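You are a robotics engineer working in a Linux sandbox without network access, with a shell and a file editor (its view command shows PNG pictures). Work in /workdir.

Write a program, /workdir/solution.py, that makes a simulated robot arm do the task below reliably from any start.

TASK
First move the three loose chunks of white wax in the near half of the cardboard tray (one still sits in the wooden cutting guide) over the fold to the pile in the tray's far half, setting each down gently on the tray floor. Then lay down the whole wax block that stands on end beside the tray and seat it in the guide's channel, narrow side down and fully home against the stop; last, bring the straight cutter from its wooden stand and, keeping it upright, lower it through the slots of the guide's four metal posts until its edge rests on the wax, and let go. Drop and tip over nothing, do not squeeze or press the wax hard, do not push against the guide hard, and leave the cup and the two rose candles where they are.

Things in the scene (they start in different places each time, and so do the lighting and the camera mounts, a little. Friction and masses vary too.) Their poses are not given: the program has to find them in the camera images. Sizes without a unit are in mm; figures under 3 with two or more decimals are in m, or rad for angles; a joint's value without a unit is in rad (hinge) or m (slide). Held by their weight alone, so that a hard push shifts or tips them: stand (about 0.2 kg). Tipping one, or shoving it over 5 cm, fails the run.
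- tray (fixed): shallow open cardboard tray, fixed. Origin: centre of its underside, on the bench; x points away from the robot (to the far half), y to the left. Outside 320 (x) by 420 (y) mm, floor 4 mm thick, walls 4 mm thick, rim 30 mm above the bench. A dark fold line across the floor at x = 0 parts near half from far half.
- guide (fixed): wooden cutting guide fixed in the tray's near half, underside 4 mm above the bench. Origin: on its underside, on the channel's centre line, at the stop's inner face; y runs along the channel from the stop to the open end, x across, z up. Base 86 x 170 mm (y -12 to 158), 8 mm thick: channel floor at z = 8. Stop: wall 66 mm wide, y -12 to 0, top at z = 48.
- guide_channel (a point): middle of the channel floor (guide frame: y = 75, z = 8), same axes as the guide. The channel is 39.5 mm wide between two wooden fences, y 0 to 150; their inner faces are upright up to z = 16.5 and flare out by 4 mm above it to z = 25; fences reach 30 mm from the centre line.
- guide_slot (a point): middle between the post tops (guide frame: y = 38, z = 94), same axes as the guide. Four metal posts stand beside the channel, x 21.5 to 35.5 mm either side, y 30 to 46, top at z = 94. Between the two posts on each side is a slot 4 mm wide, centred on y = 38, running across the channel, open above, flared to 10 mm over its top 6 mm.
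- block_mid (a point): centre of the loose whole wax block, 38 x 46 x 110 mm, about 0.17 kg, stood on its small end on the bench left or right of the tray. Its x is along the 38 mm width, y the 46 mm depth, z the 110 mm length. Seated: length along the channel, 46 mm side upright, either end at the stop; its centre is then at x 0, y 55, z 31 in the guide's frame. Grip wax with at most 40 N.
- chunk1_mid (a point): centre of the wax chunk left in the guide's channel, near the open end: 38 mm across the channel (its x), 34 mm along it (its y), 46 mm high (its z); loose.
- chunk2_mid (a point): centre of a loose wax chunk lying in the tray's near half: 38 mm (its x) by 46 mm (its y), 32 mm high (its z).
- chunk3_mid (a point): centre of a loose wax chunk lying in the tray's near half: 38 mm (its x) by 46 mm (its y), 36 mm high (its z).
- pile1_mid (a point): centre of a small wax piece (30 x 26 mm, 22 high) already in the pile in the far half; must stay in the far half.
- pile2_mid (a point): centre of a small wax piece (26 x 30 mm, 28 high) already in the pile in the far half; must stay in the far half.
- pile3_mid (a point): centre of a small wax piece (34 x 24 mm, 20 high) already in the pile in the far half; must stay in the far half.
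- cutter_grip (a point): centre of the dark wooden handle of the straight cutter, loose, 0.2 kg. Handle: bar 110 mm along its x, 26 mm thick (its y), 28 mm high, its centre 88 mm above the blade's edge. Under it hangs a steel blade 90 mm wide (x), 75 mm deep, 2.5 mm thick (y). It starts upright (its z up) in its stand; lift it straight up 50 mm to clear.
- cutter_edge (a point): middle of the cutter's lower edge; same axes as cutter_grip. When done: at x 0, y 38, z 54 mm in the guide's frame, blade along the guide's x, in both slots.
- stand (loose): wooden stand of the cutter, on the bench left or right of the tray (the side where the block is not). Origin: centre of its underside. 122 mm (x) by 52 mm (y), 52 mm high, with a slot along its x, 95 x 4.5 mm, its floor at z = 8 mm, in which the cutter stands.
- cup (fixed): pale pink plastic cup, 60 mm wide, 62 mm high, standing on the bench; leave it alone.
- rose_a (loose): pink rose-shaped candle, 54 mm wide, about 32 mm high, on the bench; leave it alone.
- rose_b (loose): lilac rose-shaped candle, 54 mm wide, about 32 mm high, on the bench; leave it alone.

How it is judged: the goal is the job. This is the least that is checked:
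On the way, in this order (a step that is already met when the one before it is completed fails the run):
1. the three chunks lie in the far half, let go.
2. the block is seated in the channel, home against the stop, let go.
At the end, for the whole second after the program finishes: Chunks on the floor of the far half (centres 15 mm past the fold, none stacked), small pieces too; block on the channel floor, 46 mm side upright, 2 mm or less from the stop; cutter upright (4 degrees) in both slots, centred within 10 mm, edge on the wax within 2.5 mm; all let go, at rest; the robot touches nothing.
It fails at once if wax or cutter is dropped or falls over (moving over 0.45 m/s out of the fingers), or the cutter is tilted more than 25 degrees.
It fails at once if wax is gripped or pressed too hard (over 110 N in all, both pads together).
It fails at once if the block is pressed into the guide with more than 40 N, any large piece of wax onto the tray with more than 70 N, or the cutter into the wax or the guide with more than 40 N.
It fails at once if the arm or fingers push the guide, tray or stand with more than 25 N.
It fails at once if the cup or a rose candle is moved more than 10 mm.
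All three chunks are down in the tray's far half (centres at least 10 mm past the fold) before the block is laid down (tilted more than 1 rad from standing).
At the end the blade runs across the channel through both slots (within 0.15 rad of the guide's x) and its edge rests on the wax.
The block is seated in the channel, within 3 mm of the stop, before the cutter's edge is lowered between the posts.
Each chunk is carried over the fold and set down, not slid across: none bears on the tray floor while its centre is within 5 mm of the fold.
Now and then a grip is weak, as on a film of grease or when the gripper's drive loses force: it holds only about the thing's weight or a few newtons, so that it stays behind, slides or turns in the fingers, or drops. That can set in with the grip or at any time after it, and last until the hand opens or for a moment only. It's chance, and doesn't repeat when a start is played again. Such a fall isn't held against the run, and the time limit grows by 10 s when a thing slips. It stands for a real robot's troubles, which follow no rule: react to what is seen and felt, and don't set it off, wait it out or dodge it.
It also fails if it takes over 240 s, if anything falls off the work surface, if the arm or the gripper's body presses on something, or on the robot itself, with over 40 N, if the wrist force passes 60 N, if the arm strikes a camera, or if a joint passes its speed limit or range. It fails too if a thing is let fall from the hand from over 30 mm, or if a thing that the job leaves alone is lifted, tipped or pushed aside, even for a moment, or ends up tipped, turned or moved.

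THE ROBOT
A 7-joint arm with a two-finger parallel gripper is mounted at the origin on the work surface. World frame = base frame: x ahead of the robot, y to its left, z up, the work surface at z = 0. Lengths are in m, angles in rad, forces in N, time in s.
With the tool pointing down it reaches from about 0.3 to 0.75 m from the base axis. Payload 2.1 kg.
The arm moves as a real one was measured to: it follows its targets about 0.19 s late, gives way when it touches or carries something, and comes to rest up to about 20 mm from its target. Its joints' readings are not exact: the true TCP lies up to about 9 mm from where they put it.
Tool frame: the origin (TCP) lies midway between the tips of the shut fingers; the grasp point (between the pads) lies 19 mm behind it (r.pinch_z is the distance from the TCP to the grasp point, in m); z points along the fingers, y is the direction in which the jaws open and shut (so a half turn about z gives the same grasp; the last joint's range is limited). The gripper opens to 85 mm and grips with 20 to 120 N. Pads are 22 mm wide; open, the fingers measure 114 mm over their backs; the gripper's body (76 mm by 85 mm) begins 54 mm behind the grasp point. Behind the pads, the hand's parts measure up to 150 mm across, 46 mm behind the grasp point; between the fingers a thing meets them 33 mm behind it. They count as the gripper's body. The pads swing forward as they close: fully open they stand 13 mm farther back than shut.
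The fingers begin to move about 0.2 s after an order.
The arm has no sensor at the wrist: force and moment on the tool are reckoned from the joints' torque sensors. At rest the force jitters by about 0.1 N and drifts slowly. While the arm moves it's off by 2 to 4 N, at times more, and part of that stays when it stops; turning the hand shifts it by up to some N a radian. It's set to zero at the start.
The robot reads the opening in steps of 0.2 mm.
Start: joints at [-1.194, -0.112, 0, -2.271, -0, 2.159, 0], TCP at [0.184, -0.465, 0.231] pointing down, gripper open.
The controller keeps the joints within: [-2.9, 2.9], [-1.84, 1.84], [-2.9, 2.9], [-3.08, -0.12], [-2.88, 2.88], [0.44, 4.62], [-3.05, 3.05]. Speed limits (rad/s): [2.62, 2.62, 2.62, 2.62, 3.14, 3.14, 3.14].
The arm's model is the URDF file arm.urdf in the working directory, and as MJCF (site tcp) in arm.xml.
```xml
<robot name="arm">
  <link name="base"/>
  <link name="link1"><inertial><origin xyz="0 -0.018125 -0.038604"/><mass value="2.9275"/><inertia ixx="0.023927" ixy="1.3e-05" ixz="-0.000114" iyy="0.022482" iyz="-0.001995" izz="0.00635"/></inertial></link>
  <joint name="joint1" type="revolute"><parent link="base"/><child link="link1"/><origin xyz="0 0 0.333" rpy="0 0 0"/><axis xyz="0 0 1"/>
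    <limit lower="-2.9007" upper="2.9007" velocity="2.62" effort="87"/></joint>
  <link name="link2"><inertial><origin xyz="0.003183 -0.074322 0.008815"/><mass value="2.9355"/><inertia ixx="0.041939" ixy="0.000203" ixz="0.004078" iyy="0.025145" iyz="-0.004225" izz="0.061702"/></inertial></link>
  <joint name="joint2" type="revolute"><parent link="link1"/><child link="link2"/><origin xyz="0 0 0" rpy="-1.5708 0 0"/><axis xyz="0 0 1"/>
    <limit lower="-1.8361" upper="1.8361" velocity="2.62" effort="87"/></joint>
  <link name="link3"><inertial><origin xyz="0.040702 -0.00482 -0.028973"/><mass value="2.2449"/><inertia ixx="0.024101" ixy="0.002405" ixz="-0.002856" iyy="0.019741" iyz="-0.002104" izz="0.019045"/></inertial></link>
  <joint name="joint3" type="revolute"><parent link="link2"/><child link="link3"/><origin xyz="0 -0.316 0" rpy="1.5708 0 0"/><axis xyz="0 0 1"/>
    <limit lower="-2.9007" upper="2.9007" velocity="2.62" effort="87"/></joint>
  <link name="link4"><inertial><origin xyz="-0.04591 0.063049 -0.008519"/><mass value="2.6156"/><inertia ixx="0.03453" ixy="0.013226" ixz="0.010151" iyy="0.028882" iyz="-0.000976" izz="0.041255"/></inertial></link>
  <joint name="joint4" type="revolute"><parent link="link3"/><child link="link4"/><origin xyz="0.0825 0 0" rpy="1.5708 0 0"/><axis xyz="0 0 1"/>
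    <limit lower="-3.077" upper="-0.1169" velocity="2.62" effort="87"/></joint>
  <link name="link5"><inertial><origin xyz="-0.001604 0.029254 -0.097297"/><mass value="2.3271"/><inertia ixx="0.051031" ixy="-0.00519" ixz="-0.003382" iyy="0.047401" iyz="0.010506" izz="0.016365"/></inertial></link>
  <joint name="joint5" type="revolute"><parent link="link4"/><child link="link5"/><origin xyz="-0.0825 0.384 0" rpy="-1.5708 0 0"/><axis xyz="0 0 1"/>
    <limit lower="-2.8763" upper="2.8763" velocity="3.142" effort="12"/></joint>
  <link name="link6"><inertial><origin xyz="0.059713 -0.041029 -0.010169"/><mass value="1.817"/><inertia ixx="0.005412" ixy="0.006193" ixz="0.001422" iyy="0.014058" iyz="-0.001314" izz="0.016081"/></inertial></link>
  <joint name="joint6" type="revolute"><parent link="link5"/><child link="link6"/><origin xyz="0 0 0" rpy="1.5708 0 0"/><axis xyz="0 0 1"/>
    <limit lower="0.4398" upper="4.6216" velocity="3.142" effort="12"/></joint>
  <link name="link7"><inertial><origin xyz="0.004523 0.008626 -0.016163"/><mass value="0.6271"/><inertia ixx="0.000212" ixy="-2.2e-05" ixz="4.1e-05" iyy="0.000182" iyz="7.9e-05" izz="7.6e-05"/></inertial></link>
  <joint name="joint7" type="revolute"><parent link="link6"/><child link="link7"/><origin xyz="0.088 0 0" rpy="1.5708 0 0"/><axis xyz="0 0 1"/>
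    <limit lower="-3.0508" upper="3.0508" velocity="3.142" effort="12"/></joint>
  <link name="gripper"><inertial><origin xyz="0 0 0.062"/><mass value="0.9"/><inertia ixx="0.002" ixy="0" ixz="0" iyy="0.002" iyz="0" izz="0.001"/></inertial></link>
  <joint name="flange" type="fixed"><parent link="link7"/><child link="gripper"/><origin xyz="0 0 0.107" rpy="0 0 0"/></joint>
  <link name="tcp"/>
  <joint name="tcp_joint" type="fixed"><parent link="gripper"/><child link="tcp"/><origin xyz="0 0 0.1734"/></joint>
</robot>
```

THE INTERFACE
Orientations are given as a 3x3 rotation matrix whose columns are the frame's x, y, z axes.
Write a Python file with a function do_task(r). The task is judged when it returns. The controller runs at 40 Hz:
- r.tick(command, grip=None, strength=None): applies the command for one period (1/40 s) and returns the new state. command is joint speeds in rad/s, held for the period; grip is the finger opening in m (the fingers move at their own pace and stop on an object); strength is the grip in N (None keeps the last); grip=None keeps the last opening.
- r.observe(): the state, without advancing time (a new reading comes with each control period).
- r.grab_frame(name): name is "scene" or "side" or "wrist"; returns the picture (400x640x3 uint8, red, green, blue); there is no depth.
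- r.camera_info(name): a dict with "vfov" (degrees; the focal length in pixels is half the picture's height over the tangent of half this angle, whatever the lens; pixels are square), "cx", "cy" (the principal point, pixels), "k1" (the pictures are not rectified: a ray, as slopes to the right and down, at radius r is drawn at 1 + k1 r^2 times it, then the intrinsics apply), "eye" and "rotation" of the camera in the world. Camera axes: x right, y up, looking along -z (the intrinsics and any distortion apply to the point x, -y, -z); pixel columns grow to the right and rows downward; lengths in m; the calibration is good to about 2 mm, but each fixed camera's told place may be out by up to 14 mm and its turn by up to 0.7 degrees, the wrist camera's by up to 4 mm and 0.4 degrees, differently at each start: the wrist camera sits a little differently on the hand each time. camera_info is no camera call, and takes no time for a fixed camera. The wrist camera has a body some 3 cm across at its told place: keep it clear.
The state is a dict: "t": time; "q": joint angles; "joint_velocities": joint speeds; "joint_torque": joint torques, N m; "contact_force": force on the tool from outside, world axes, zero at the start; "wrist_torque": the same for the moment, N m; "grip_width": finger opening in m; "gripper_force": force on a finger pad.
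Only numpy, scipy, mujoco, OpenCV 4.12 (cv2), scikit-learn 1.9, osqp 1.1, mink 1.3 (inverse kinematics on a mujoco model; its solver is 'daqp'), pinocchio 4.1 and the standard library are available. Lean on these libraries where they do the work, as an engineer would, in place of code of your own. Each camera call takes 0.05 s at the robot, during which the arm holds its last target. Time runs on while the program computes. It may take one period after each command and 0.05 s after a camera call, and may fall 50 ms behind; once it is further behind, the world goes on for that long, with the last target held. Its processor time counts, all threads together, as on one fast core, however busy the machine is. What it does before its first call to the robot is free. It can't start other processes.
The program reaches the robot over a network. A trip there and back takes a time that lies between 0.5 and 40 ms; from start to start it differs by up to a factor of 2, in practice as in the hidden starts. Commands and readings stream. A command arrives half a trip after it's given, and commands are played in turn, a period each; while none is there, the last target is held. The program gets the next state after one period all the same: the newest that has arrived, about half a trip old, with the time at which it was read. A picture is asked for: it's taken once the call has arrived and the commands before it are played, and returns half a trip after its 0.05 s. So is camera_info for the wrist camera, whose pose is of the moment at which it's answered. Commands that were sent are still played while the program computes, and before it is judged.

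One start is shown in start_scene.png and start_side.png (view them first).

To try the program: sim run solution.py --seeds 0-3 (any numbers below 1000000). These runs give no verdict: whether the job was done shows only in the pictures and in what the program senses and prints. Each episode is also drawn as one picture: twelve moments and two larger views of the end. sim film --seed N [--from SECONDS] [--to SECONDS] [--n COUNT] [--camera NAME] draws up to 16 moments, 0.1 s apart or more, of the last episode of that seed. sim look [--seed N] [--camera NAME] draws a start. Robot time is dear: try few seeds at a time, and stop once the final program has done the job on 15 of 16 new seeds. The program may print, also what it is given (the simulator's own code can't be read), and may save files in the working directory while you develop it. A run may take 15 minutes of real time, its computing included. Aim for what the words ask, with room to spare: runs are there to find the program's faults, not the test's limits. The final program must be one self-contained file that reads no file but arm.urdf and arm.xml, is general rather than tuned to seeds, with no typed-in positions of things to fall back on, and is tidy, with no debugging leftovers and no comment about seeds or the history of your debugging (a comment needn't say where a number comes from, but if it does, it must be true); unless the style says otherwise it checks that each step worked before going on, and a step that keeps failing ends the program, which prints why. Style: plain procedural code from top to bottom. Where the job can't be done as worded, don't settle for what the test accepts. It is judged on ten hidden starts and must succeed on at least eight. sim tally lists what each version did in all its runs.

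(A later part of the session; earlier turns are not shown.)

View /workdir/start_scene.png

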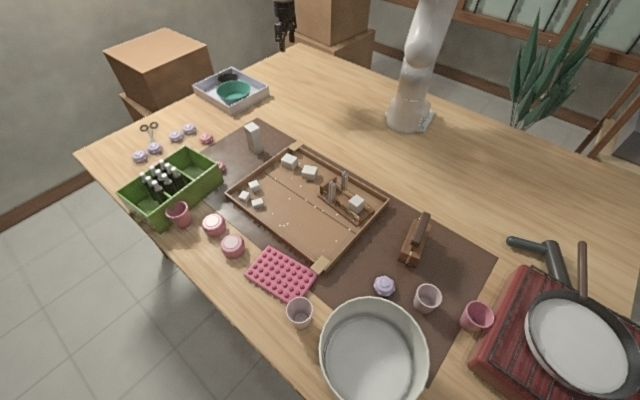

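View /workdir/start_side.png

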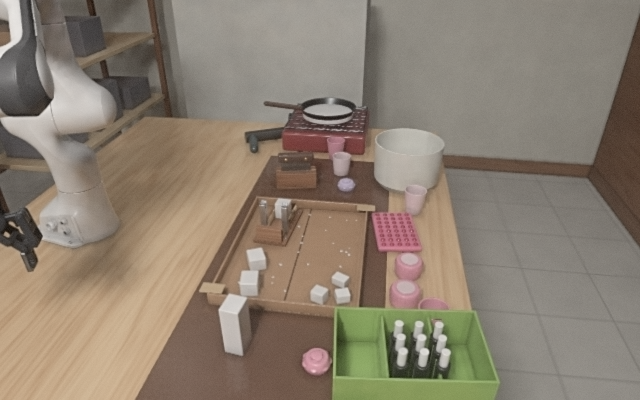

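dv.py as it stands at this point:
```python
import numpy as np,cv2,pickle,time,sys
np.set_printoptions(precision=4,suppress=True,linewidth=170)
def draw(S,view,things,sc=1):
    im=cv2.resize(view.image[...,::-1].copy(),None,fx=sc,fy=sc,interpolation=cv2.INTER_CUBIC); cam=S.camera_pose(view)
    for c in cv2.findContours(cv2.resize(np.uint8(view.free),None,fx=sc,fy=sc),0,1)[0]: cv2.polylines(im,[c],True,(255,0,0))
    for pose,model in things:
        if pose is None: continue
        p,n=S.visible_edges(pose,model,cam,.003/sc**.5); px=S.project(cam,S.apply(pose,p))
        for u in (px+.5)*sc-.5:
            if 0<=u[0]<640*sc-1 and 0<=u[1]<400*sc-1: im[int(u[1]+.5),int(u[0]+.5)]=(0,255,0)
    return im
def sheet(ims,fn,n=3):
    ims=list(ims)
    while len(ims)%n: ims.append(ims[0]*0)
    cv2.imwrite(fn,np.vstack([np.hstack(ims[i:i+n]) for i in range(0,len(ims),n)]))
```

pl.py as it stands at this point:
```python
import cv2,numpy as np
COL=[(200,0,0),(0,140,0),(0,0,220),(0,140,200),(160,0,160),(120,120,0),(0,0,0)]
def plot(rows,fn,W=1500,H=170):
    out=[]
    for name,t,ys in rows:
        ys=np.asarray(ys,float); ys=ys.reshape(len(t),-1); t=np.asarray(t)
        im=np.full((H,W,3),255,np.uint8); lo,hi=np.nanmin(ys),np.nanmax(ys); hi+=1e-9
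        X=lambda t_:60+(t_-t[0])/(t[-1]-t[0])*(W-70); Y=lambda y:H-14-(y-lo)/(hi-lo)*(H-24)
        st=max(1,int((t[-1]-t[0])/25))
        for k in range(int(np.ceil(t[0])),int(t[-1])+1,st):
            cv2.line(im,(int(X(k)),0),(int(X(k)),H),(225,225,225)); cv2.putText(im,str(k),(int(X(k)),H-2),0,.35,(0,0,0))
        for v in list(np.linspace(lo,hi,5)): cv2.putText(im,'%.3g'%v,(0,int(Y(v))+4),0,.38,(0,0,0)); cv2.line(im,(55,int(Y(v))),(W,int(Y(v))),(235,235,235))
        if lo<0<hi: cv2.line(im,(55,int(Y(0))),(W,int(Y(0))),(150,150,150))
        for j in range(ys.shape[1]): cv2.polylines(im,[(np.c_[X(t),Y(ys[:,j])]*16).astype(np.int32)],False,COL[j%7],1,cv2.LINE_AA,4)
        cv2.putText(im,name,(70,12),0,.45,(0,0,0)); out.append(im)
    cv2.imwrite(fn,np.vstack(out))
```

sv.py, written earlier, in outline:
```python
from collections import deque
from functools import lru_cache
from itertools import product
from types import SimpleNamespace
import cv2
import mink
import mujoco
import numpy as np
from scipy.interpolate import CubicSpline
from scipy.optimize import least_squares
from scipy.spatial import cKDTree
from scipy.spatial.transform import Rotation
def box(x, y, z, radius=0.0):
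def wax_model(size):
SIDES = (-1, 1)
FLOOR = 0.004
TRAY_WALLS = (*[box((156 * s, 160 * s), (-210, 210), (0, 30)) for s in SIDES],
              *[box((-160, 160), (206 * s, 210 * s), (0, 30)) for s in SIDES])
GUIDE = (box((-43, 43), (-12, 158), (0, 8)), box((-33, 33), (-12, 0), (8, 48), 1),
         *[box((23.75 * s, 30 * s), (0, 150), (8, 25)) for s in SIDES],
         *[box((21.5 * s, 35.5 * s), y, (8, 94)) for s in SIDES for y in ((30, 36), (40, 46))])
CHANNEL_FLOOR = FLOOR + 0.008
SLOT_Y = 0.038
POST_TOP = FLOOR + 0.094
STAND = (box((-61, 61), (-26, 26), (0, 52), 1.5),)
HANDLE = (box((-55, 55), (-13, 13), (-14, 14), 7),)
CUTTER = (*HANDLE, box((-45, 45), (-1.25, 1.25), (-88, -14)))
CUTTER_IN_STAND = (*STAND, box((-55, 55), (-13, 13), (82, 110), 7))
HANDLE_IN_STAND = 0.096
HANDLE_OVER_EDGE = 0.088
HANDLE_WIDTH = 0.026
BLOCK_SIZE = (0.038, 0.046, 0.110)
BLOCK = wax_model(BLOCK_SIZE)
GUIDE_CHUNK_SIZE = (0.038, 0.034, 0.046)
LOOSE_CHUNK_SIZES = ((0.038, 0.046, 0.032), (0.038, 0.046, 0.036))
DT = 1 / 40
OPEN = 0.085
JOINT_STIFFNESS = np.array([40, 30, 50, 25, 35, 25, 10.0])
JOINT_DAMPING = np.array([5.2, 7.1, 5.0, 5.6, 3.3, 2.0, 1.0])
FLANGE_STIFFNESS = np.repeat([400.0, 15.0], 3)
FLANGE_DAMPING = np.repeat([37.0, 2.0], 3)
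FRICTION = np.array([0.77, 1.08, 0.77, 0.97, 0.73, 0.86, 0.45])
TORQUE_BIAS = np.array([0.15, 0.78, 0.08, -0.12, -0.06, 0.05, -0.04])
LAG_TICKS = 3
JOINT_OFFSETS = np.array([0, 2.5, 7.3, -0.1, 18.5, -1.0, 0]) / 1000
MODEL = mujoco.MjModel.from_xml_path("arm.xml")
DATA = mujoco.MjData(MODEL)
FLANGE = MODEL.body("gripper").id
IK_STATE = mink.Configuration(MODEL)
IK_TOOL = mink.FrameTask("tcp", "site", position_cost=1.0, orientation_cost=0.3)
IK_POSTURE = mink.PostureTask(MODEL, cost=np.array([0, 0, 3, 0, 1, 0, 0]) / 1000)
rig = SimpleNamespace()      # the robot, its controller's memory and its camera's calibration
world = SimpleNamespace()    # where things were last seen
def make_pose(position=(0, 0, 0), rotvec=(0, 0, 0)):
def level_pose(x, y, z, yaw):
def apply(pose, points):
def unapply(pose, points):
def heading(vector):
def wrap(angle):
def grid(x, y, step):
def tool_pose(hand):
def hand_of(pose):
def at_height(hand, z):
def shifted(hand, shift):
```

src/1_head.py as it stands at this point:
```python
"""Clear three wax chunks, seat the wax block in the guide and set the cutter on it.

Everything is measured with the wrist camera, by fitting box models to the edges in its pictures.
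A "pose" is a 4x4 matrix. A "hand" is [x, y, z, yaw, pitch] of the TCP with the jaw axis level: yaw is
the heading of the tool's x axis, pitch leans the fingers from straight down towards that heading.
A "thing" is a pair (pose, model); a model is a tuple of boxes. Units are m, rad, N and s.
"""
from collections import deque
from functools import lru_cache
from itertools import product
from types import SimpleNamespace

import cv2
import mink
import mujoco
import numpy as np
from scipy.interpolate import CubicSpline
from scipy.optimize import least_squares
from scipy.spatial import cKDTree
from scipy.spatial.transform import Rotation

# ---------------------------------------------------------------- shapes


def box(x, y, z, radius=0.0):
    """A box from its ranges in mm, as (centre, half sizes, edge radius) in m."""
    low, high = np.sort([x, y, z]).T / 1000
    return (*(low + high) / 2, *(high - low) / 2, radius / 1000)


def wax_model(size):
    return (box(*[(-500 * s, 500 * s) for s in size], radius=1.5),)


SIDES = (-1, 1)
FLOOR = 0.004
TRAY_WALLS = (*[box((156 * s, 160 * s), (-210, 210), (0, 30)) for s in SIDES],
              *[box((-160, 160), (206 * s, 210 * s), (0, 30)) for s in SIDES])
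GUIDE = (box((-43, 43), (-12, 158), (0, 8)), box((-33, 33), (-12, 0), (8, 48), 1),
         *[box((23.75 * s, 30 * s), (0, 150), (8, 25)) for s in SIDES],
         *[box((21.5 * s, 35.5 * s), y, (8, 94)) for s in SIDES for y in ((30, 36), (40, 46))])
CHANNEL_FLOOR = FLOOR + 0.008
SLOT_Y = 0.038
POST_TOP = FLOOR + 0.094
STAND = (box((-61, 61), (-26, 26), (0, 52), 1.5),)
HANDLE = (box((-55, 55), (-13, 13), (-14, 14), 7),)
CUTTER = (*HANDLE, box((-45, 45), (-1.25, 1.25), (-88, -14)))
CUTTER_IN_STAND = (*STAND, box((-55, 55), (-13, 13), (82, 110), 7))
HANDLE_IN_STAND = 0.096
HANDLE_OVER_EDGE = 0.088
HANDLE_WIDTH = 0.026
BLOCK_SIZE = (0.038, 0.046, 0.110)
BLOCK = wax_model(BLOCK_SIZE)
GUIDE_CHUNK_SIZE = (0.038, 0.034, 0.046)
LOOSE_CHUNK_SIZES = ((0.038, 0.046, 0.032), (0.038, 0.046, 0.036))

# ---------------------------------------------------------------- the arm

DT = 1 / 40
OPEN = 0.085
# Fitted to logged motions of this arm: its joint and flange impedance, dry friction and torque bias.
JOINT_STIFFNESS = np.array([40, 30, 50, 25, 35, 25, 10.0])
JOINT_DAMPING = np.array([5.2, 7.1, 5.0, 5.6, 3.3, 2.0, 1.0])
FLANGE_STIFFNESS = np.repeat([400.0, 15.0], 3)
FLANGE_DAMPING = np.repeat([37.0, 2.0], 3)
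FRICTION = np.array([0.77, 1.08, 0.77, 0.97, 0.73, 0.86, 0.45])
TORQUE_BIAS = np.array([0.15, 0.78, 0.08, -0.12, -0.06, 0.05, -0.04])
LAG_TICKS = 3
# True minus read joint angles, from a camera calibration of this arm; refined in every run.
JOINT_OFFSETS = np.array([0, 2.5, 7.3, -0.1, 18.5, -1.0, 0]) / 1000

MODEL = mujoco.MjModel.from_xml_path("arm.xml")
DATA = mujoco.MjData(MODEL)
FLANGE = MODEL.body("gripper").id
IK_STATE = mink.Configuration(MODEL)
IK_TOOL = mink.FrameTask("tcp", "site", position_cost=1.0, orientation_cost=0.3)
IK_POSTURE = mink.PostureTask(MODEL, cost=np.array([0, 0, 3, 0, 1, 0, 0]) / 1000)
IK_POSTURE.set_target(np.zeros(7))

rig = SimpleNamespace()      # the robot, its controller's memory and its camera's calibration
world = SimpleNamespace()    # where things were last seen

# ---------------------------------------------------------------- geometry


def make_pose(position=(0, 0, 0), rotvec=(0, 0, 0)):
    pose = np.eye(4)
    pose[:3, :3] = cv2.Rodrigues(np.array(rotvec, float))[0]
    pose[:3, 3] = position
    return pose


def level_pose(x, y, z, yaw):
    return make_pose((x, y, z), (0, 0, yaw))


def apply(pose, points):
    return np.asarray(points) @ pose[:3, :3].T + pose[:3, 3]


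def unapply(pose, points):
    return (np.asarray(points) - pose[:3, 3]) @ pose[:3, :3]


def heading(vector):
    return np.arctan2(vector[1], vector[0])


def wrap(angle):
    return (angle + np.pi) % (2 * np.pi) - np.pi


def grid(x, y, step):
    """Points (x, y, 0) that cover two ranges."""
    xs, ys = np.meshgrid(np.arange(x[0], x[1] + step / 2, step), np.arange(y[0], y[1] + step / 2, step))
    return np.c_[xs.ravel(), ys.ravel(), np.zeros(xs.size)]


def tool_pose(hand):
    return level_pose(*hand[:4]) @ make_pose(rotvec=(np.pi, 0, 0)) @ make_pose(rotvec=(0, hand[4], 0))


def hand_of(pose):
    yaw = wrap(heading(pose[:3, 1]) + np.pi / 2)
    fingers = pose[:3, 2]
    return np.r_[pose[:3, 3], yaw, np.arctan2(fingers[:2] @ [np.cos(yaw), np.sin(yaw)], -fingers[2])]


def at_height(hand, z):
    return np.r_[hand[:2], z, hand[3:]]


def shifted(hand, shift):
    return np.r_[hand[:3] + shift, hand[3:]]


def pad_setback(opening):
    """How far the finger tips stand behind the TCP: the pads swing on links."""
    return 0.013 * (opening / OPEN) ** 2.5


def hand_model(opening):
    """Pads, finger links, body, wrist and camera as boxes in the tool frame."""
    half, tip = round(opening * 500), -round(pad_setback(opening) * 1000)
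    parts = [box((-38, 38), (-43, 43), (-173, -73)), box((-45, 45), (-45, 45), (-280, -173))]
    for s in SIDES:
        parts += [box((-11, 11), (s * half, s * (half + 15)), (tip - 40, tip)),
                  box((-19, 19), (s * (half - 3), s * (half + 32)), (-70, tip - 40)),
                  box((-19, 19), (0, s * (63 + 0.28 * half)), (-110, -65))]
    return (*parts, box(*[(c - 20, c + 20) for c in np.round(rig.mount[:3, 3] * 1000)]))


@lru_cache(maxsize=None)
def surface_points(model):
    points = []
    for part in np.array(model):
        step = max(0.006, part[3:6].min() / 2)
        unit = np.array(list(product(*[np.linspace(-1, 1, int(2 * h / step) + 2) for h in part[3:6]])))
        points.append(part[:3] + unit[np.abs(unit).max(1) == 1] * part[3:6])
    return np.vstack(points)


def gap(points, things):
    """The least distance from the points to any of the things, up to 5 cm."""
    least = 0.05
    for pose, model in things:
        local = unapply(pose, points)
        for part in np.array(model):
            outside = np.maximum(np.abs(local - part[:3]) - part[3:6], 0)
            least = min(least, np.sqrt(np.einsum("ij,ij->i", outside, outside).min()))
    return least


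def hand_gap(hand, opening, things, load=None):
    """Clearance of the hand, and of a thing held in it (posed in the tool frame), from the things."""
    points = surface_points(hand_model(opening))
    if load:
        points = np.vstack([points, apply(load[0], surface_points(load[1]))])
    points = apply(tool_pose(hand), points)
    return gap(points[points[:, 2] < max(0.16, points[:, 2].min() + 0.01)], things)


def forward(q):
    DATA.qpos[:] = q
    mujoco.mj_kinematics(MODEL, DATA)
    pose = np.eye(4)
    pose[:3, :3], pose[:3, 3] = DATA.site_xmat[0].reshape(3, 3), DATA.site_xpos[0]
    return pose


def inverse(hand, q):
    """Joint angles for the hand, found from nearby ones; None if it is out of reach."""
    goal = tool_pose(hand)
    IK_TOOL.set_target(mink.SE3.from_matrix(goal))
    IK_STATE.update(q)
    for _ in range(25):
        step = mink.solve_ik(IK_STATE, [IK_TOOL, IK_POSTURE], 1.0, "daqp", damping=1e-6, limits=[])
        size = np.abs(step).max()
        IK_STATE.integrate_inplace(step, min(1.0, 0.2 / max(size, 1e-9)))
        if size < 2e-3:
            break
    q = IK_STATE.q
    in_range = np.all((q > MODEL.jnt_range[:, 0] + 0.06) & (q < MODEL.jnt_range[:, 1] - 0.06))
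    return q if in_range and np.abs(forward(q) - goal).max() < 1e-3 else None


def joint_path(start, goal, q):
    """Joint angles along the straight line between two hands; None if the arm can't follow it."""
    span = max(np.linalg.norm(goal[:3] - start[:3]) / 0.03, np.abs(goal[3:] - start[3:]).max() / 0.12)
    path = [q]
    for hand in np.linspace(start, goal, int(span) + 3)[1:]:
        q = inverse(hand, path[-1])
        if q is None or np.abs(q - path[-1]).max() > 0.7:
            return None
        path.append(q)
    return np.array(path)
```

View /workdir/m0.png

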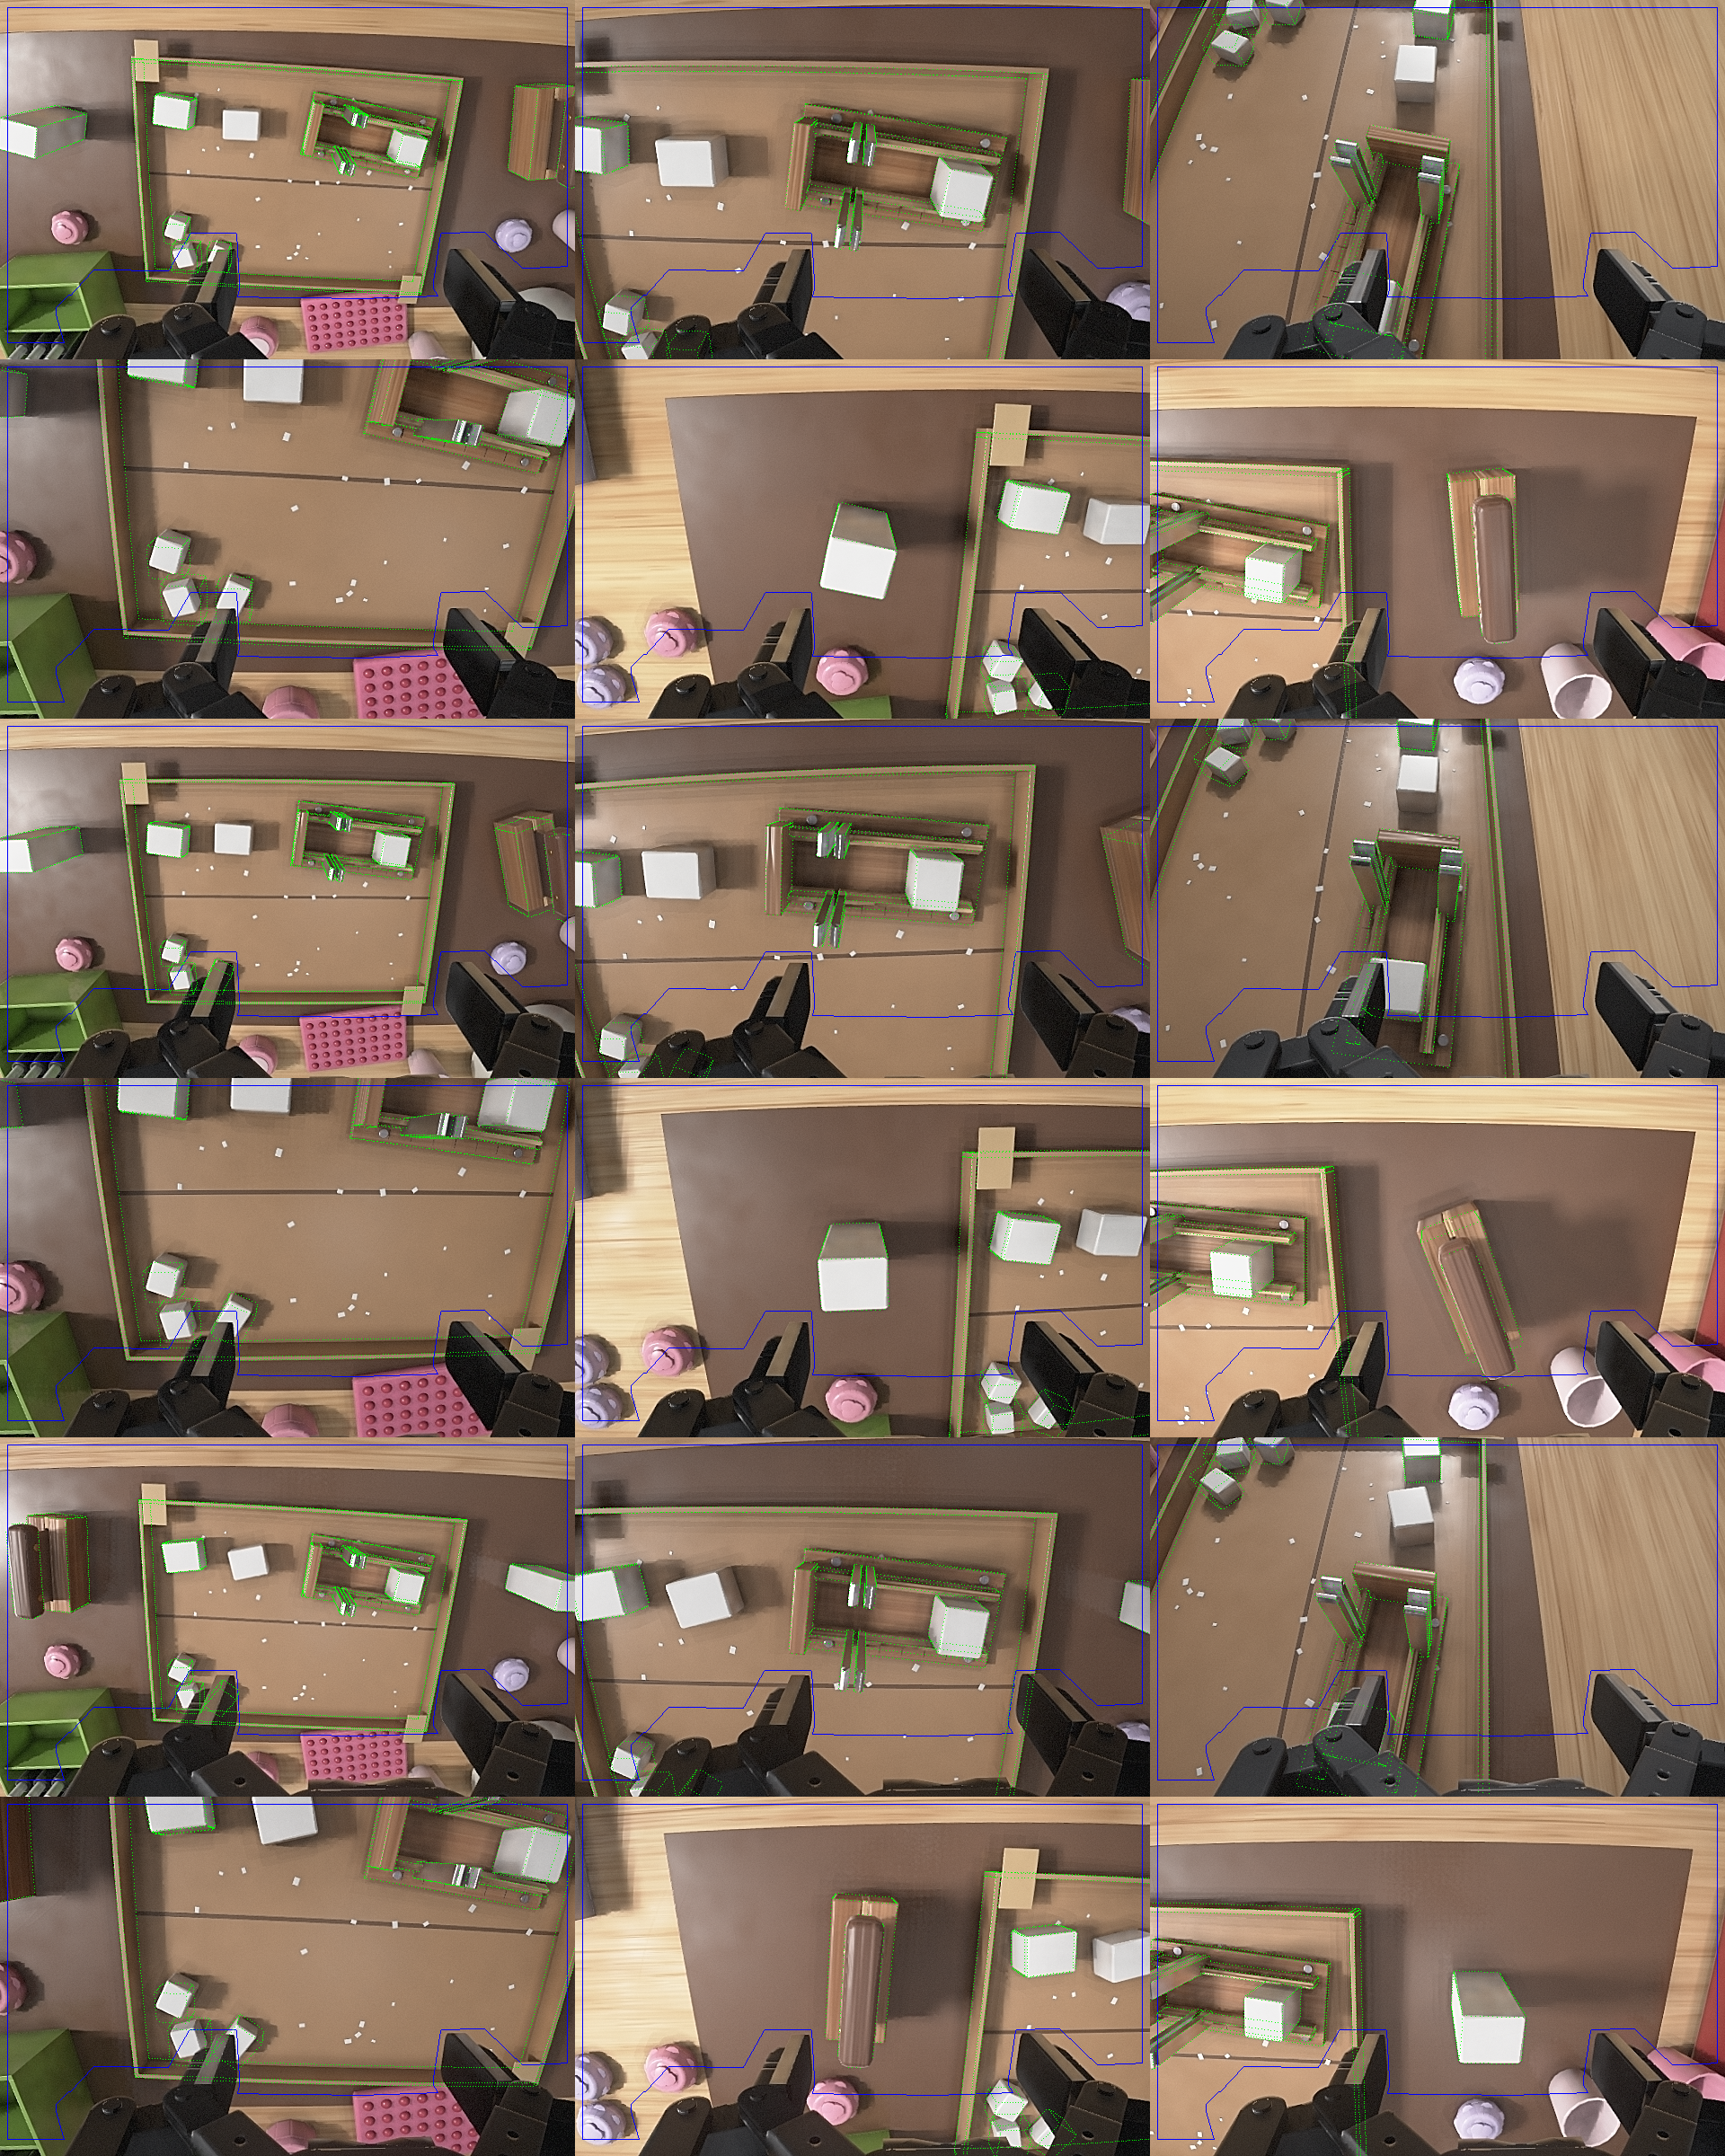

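```bash
cd /workdir; cat > src/2_motion.py <<'E'
# ---------------------------------------------------------------- moving


def connect(r):
    rig.r, rig.state, rig.offsets = r, r.observe(), JOINT_OFFSETS
    info = r.camera_info("wrist")
    camera = np.eye(4)
    camera[:3, :3], camera[:3, 3] = info["rotation"], info["eye"]
    rig.mount = np.linalg.inv(forward(rig.state["q"])) @ camera
    rig.focal = 200 / np.tan(np.radians(info["vfov"]) / 2)
    rig.centre, rig.k1 = np.array([info["cx"], info["cy"]]), info["k1"]
    rig.target, rig.integral = np.array(rig.state["q"]), np.zeros(7)
    rig.forces = deque([np.zeros(3)], maxlen=12)
    rig.opening, rig.strength, rig.held_width = OPEN, WAX_GRIP, None
    relax()


def joints():
    return rig.state["q"] + rig.offsets


def relax():
    """Make the place where the arm now is the place where it should be."""
    rig.plan = deque([joints()] * (LAG_TICKS + 1), maxlen=LAG_TICKS + 1)
    rig.hand = hand_of(forward(joints()))


def tick(q, stiff=True):
    """One period on the way through q: offsets the arm's target so that it overcomes friction and lag."""
    speed = (q - rig.plan[-1]) / DT
    acceleration = (speed - (rig.plan[-1] - rig.plan[-2]) / DT) / DT
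    rig.plan.append(q)
    error = np.clip(rig.plan[0] - joints(), -0.02, 0.02) * stiff
    rig.integral = np.clip(rig.integral + 3.0 * DT * error / (1 + (np.abs(speed).max() / 0.3) ** 2), -0.02, 0.02)

    forward(q)
    mujoco.mj_comPos(MODEL, DATA)
    mujoco.mj_makeM(MODEL, DATA)
    jacobian, inertial = np.zeros((6, 7)), np.zeros(7)
    mujoco.mj_jacBody(MODEL, DATA, jacobian[:3], jacobian[3:], FLANGE)
    mujoco.mj_mulM(MODEL, DATA, inertial, np.clip(acceleration, -5, 5))
    stiffness = np.diag(JOINT_STIFFNESS) + jacobian.T * FLANGE_STIFFNESS @ jacobian
    damping = np.diag(JOINT_DAMPING) + jacobian.T * FLANGE_DAMPING @ jacobian
    friction = 0.9 * FRICTION * np.clip(speed / 0.006 + error / 0.0015, -1, 1)
    torque = inertial + damping @ speed + friction - TORQUE_BIAS
    target = q - rig.offsets + np.linalg.solve(stiffness, torque) + rig.integral + 0.3 * error

    command = np.clip((target - rig.target) / DT, -2.0, 2.0)
    rig.target = rig.target + command * DT
    rig.state = rig.r.tick(command, grip=rig.opening, strength=rig.strength)
    rig.forces.append(np.array(rig.state["contact_force"]))


def wait(seconds, stiff=True):
    for _ in range(round(seconds / DT)):
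        tick(rig.plan[-1], stiff)


def settle(tolerance=0.0006, limit=1.2):
    """Wait until the hand is at rest where it should be, or the time limit is up."""
    wait(0.15)
    for _ in range(round(limit / DT)):
        miss = np.linalg.inv(forward(rig.plan[-1])) @ forward(joints())
        near = np.linalg.norm(miss[:3, 3]) < tolerance and np.abs(miss[:3, :3] - np.eye(3)).max() < 8 * tolerance
        if near and np.abs(rig.state["joint_velocities"]).max() < 0.008:
            return
        wait(DT)


def lost_grip():
    return rig.held_width is not None and rig.state["grip_width"] < rig.held_width - 0.008


def move(goal, speed=0.3, guard=None, stiff=True):
    """Move the hand in a straight line.

    Returns "arrived", "touched" if the force against the motion grew by the guard, or "lost" if the
    thing in the hand is gone.
    """
    path = joint_path(rig.hand, goal, rig.plan[-1])
    if path is None:
        raise RuntimeError(f"the arm can't reach {np.round(goal, 3)}")
    shift = goal[:3] - rig.hand[:3]
    direction = shift / (np.linalg.norm(shift) + 1e-9)
    cruise = max(np.linalg.norm(shift) / speed, np.abs(np.diff(path, axis=0)).max() * (len(path) - 1) / 1.3, 0.15)
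    ramp = np.hanning(2 + round(min(cruise, 0.25 + 1.2 * speed) / DT))
    progress = np.cumsum(np.convolve(np.ones(round(cruise / DT)), ramp))
    steps = CubicSpline(np.linspace(0, 1, len(path)), path)(progress / progress[-1])
    rest = np.mean(rig.forces, axis=0)
    rig.hand = goal
    for q in steps:
        tick(q, stiff)
        if lost_grip():
            halt()
            return "lost"
        if guard and (rest - np.mean(list(rig.forces)[-3:], axis=0)) @ direction > guard:
            relax()
            wait(0.2, stiff=False)
            relax()
            return "touched"
    return "arrived"


def halt():
    speed = rig.plan[-1] - rig.plan[-2]
    for share in np.linspace(1, 0, 10):
        tick(rig.plan[-1] + share * speed)
    wait(0.2)
    relax()


def set_fingers(opening, speed=0.1):
    for rig.opening in np.linspace(rig.opening, opening, 2 + int(abs(opening - rig.opening) / speed / DT)):
        wait(DT, stiff=False)


def grip(width, strength):
    """Close gently on a thing of the given width; True if it is then between the pads."""
    rig.strength = strength
    set_fingers(width - 0.004, 0.04)
    set_fingers(0.0)
    wait(0.25, stiff=False)
    relax()
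    if abs(rig.state["grip_width"] - width) < 0.005:
        rig.held_width = rig.state["grip_width"]
    return rig.held_width is not None


def release(opening):
    rig.held_width, rig.opening = None, min(opening, rig.state["grip_width"])
    set_fingers(opening, 0.05)
    wait(0.35, stiff=False)
    relax()


E
python - <<'E'
s=open('/workdir/src/1_head.py').read()
s=s.replace("OPEN = 0.085\n","OPEN = 0.085\nWAX_GRIP = 32\nCUTTER_GRIP = 60\n").replace("from scipy.spatial.transform import Rotation\n","")
open('/workdir/src/1_head.py','w').write(s)
E
cat > fake.py <<'E'
import numpy as np,mujoco
from collections import deque
class Fake:
    def __init__(s,delay=.07,fs=1.,seed=0):
        s.m=m=mujoco.MjModel.from_xml_path('arm.xml'); s.d=mujoco.MjData(m); m.opt.gravity[:]=0; m.opt.timestep=.0025/2; m.opt.integrator=3
        m.dof_frictionloss[:]=np.array([0.77,1.08,0.77,0.97,0.73,0.86,0.45])*fs; m.dof_solimp[:,:2]=.9999; m.dof_solref[:,0]=.005;m.opt.noslip_iterations=3
        s.d.qpos[:]=[-1.194,-0.1051,0,-2.2699,0,2.1592,0]; s.qt=s.d.qpos.copy(); n=int((delay-.025)/m.opt.timestep)+10; s.buf=deque([s.qt]*n,maxlen=n); s.rng=np.random.default_rng(seed); s.load=0; s.w=.085; s.ph=s.rng.uniform(0,6,7)
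    def observe(s): return dict(t=s.d.time,q=s.d.qpos+s.rng.normal(0,1e-5,7),joint_velocities=s.d.qvel+s.rng.normal(0,.0015,7),contact_force=np.zeros(3),grip_width=s.w,gripper_force=0)
    def camera_info(s,n):
        mujoco.mj_kinematics(s.m,s.d);R=s.d.site_xmat[0].reshape(3,3)
        return dict(vfov=52.4,cx=327.9,cy=197.8,k1=-.0755,eye=s.d.site_xpos[0]+R@[-.0758,.0175,-.1418],rotation=R@np.array([[0,-.9546,-.298],[-1,0,0],[0,.298,-.9546]]))
    def tick(s,v,grip=None,strength=None):
        m,d=s.m,s.d; s.qt=s.qt+v/40; J=np.zeros((6,7))
        for i in range(20):
            s.buf.append(s.qt); mujoco.mj_step1(m,d); mujoco.mj_jacBody(m,d,J[:3],J[3:],m.body('gripper').id); e=s.buf[0]-d.qpos
            d.qfrc_applied[:]=np.array([40,30,50,25,35,25,10])*e-np.array([5.2,7.1,5,5.6,3.3,2,1])*d.qvel+J.T@(np.repeat([400,15],3)*(J@e)-np.repeat([37,2],3)*(J@d.qvel)+[0,0,-s.load,0,0,0])+np.array([0.15,0.78,0.08,-0.12,-0.06,0.05,-0.04])+.18*np.sin(3*d.qpos+s.ph)*[1,1,1,1,1,1,.4]+d.qfrc_bias
            mujoco.mj_step2(m,d)
        return s.observe()
E
cat > t2.py <<'E'
from dv import *; from pl import plot; from fake import Fake; import sv as S
rig=S.rig
def run(delay,fs,fn=None):
    r=Fake(delay,fs); S.connect(r); L=[]; t0=S.tick
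    def tick(q,stiff=True):
        t0(q,stiff); m=S.forward(S.joints());p=S.forward(rig.plan[0]); L.append((r.d.time,*(m[:3,3]-p[:3,3])*1e3,*cv2.Rodrigues(m[:3,:3]@p[:3,:3].T)[0].ravel()*1e3,p[2,3]))
    S.tick=tick; out=[]
    for g,sp,st,ld in [((.52,0,.36,0,0),.35,1,0),((.5,.14,.15,1.5,0),.35,1,0),((.5,.14,.035,1.5,0),.1,1,0),((.5,.14,.1,1.5,0),.1,1,.6),((.45,-.32,.13,.2,.78),.3,1,0),((.49,-.32,.08,.2,.78),.06,1,0),((.49,-.32,.19,.2,.78),.1,1,1.7),((.5,.1,.16,1.45,-.78),.3,1,1.7),((.5,.1,.06,1.45,-.78),.05,1,1.7),((.5,.1,.04,1.45,-.78),.02,0,1.7),((.5,.09,.04,1.45,-.78),.01,0,1.7),((.5,.06,.19,-.1,0),.3,1,2),((.5,.06,.17,-.1,0),.02,1,2),((.5,.06,.13,-.1,0),.02,0,2)]:
        r.load=ld; S.move(np.array(g),sp,stiff=bool(st)); t=r.d.time
        if st:S.settle()
        out.append((r.d.time-t,np.linalg.norm(L[-1][1:4]),np.linalg.norm(L[-1][4:7])))
    S.tick=t0; print(delay,fs); print(np.array(out).T.round(2)); L=np.array(L)
    if fn: plot([('pos',L[:,0],np.clip(L[:,1:4],-4,4)),('rot',L[:,0],np.clip(L[:,4:7],-15,15)),('z',L[:,0],L[:,7])],fn,H=300)
run(.07,1,'p.png');run(.11,1);run(.07,.8);run(.07,1.25)
E
cat src/[123]*.py > sv.py; python t2.py
```

View /workdir/p.png

```text
0.07 1
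[[0.28 0.82 0.15 0.15 1.35 0.15 0.28 0.35 0.15 0.   0.   0.37 0.15 0.  ]
 [0.32 0.59 0.37 0.4  0.77 0.34 0.47 0.48 0.24 1.16 1.   0.52 0.25 0.52]
 [1.62 1.34 1.58 0.47 2.   1.26 0.65 3.08 0.25 1.3  3.16 2.88 1.55 2.01]]
0.11 1
[[0.6  0.52 0.42 0.53 0.6  0.63 0.75 0.52 0.57 0.   0.   0.52 0.5  0.  ]
 [0.27 0.45 0.39 0.47 0.59 0.39 0.59 0.34 0.59 1.38 0.57 0.52 0.6  0.48]
 [2.2  1.11 2.15 1.4  1.28 1.27 1.18 1.7  2.11 2.85 2.52 1.66 1.25 1.62]]
0.07 0.8
[[0.35 1.22 1.35 0.15 0.35 0.15 0.53 0.35 0.15 0.   0.   0.4  0.15 0.  ]
 [0.5  0.59 0.58 0.23 0.49 0.2  0.6  0.45 0.21 1.11 1.29 0.5  0.2  0.53]
 [0.43 1.67 1.01 0.45 0.76 0.7  0.49 1.63 0.37 1.34 3.42 2.51 1.22 1.89]]
0.07 1.25
[[0.43 0.82 0.15 0.18 0.63 0.15 0.45 0.5  0.2  0.   0.   0.45 0.15 0.  ]
 [0.59 0.59 0.57 0.59 0.33 0.21 0.59 0.39 0.58 1.04 2.56 0.5  0.16 0.32]
 [1.52 1.89 0.82 1.15 1.35 1.21 0.68 4.16 1.84 1.38 3.96 1.64 0.81 1.51]]
```

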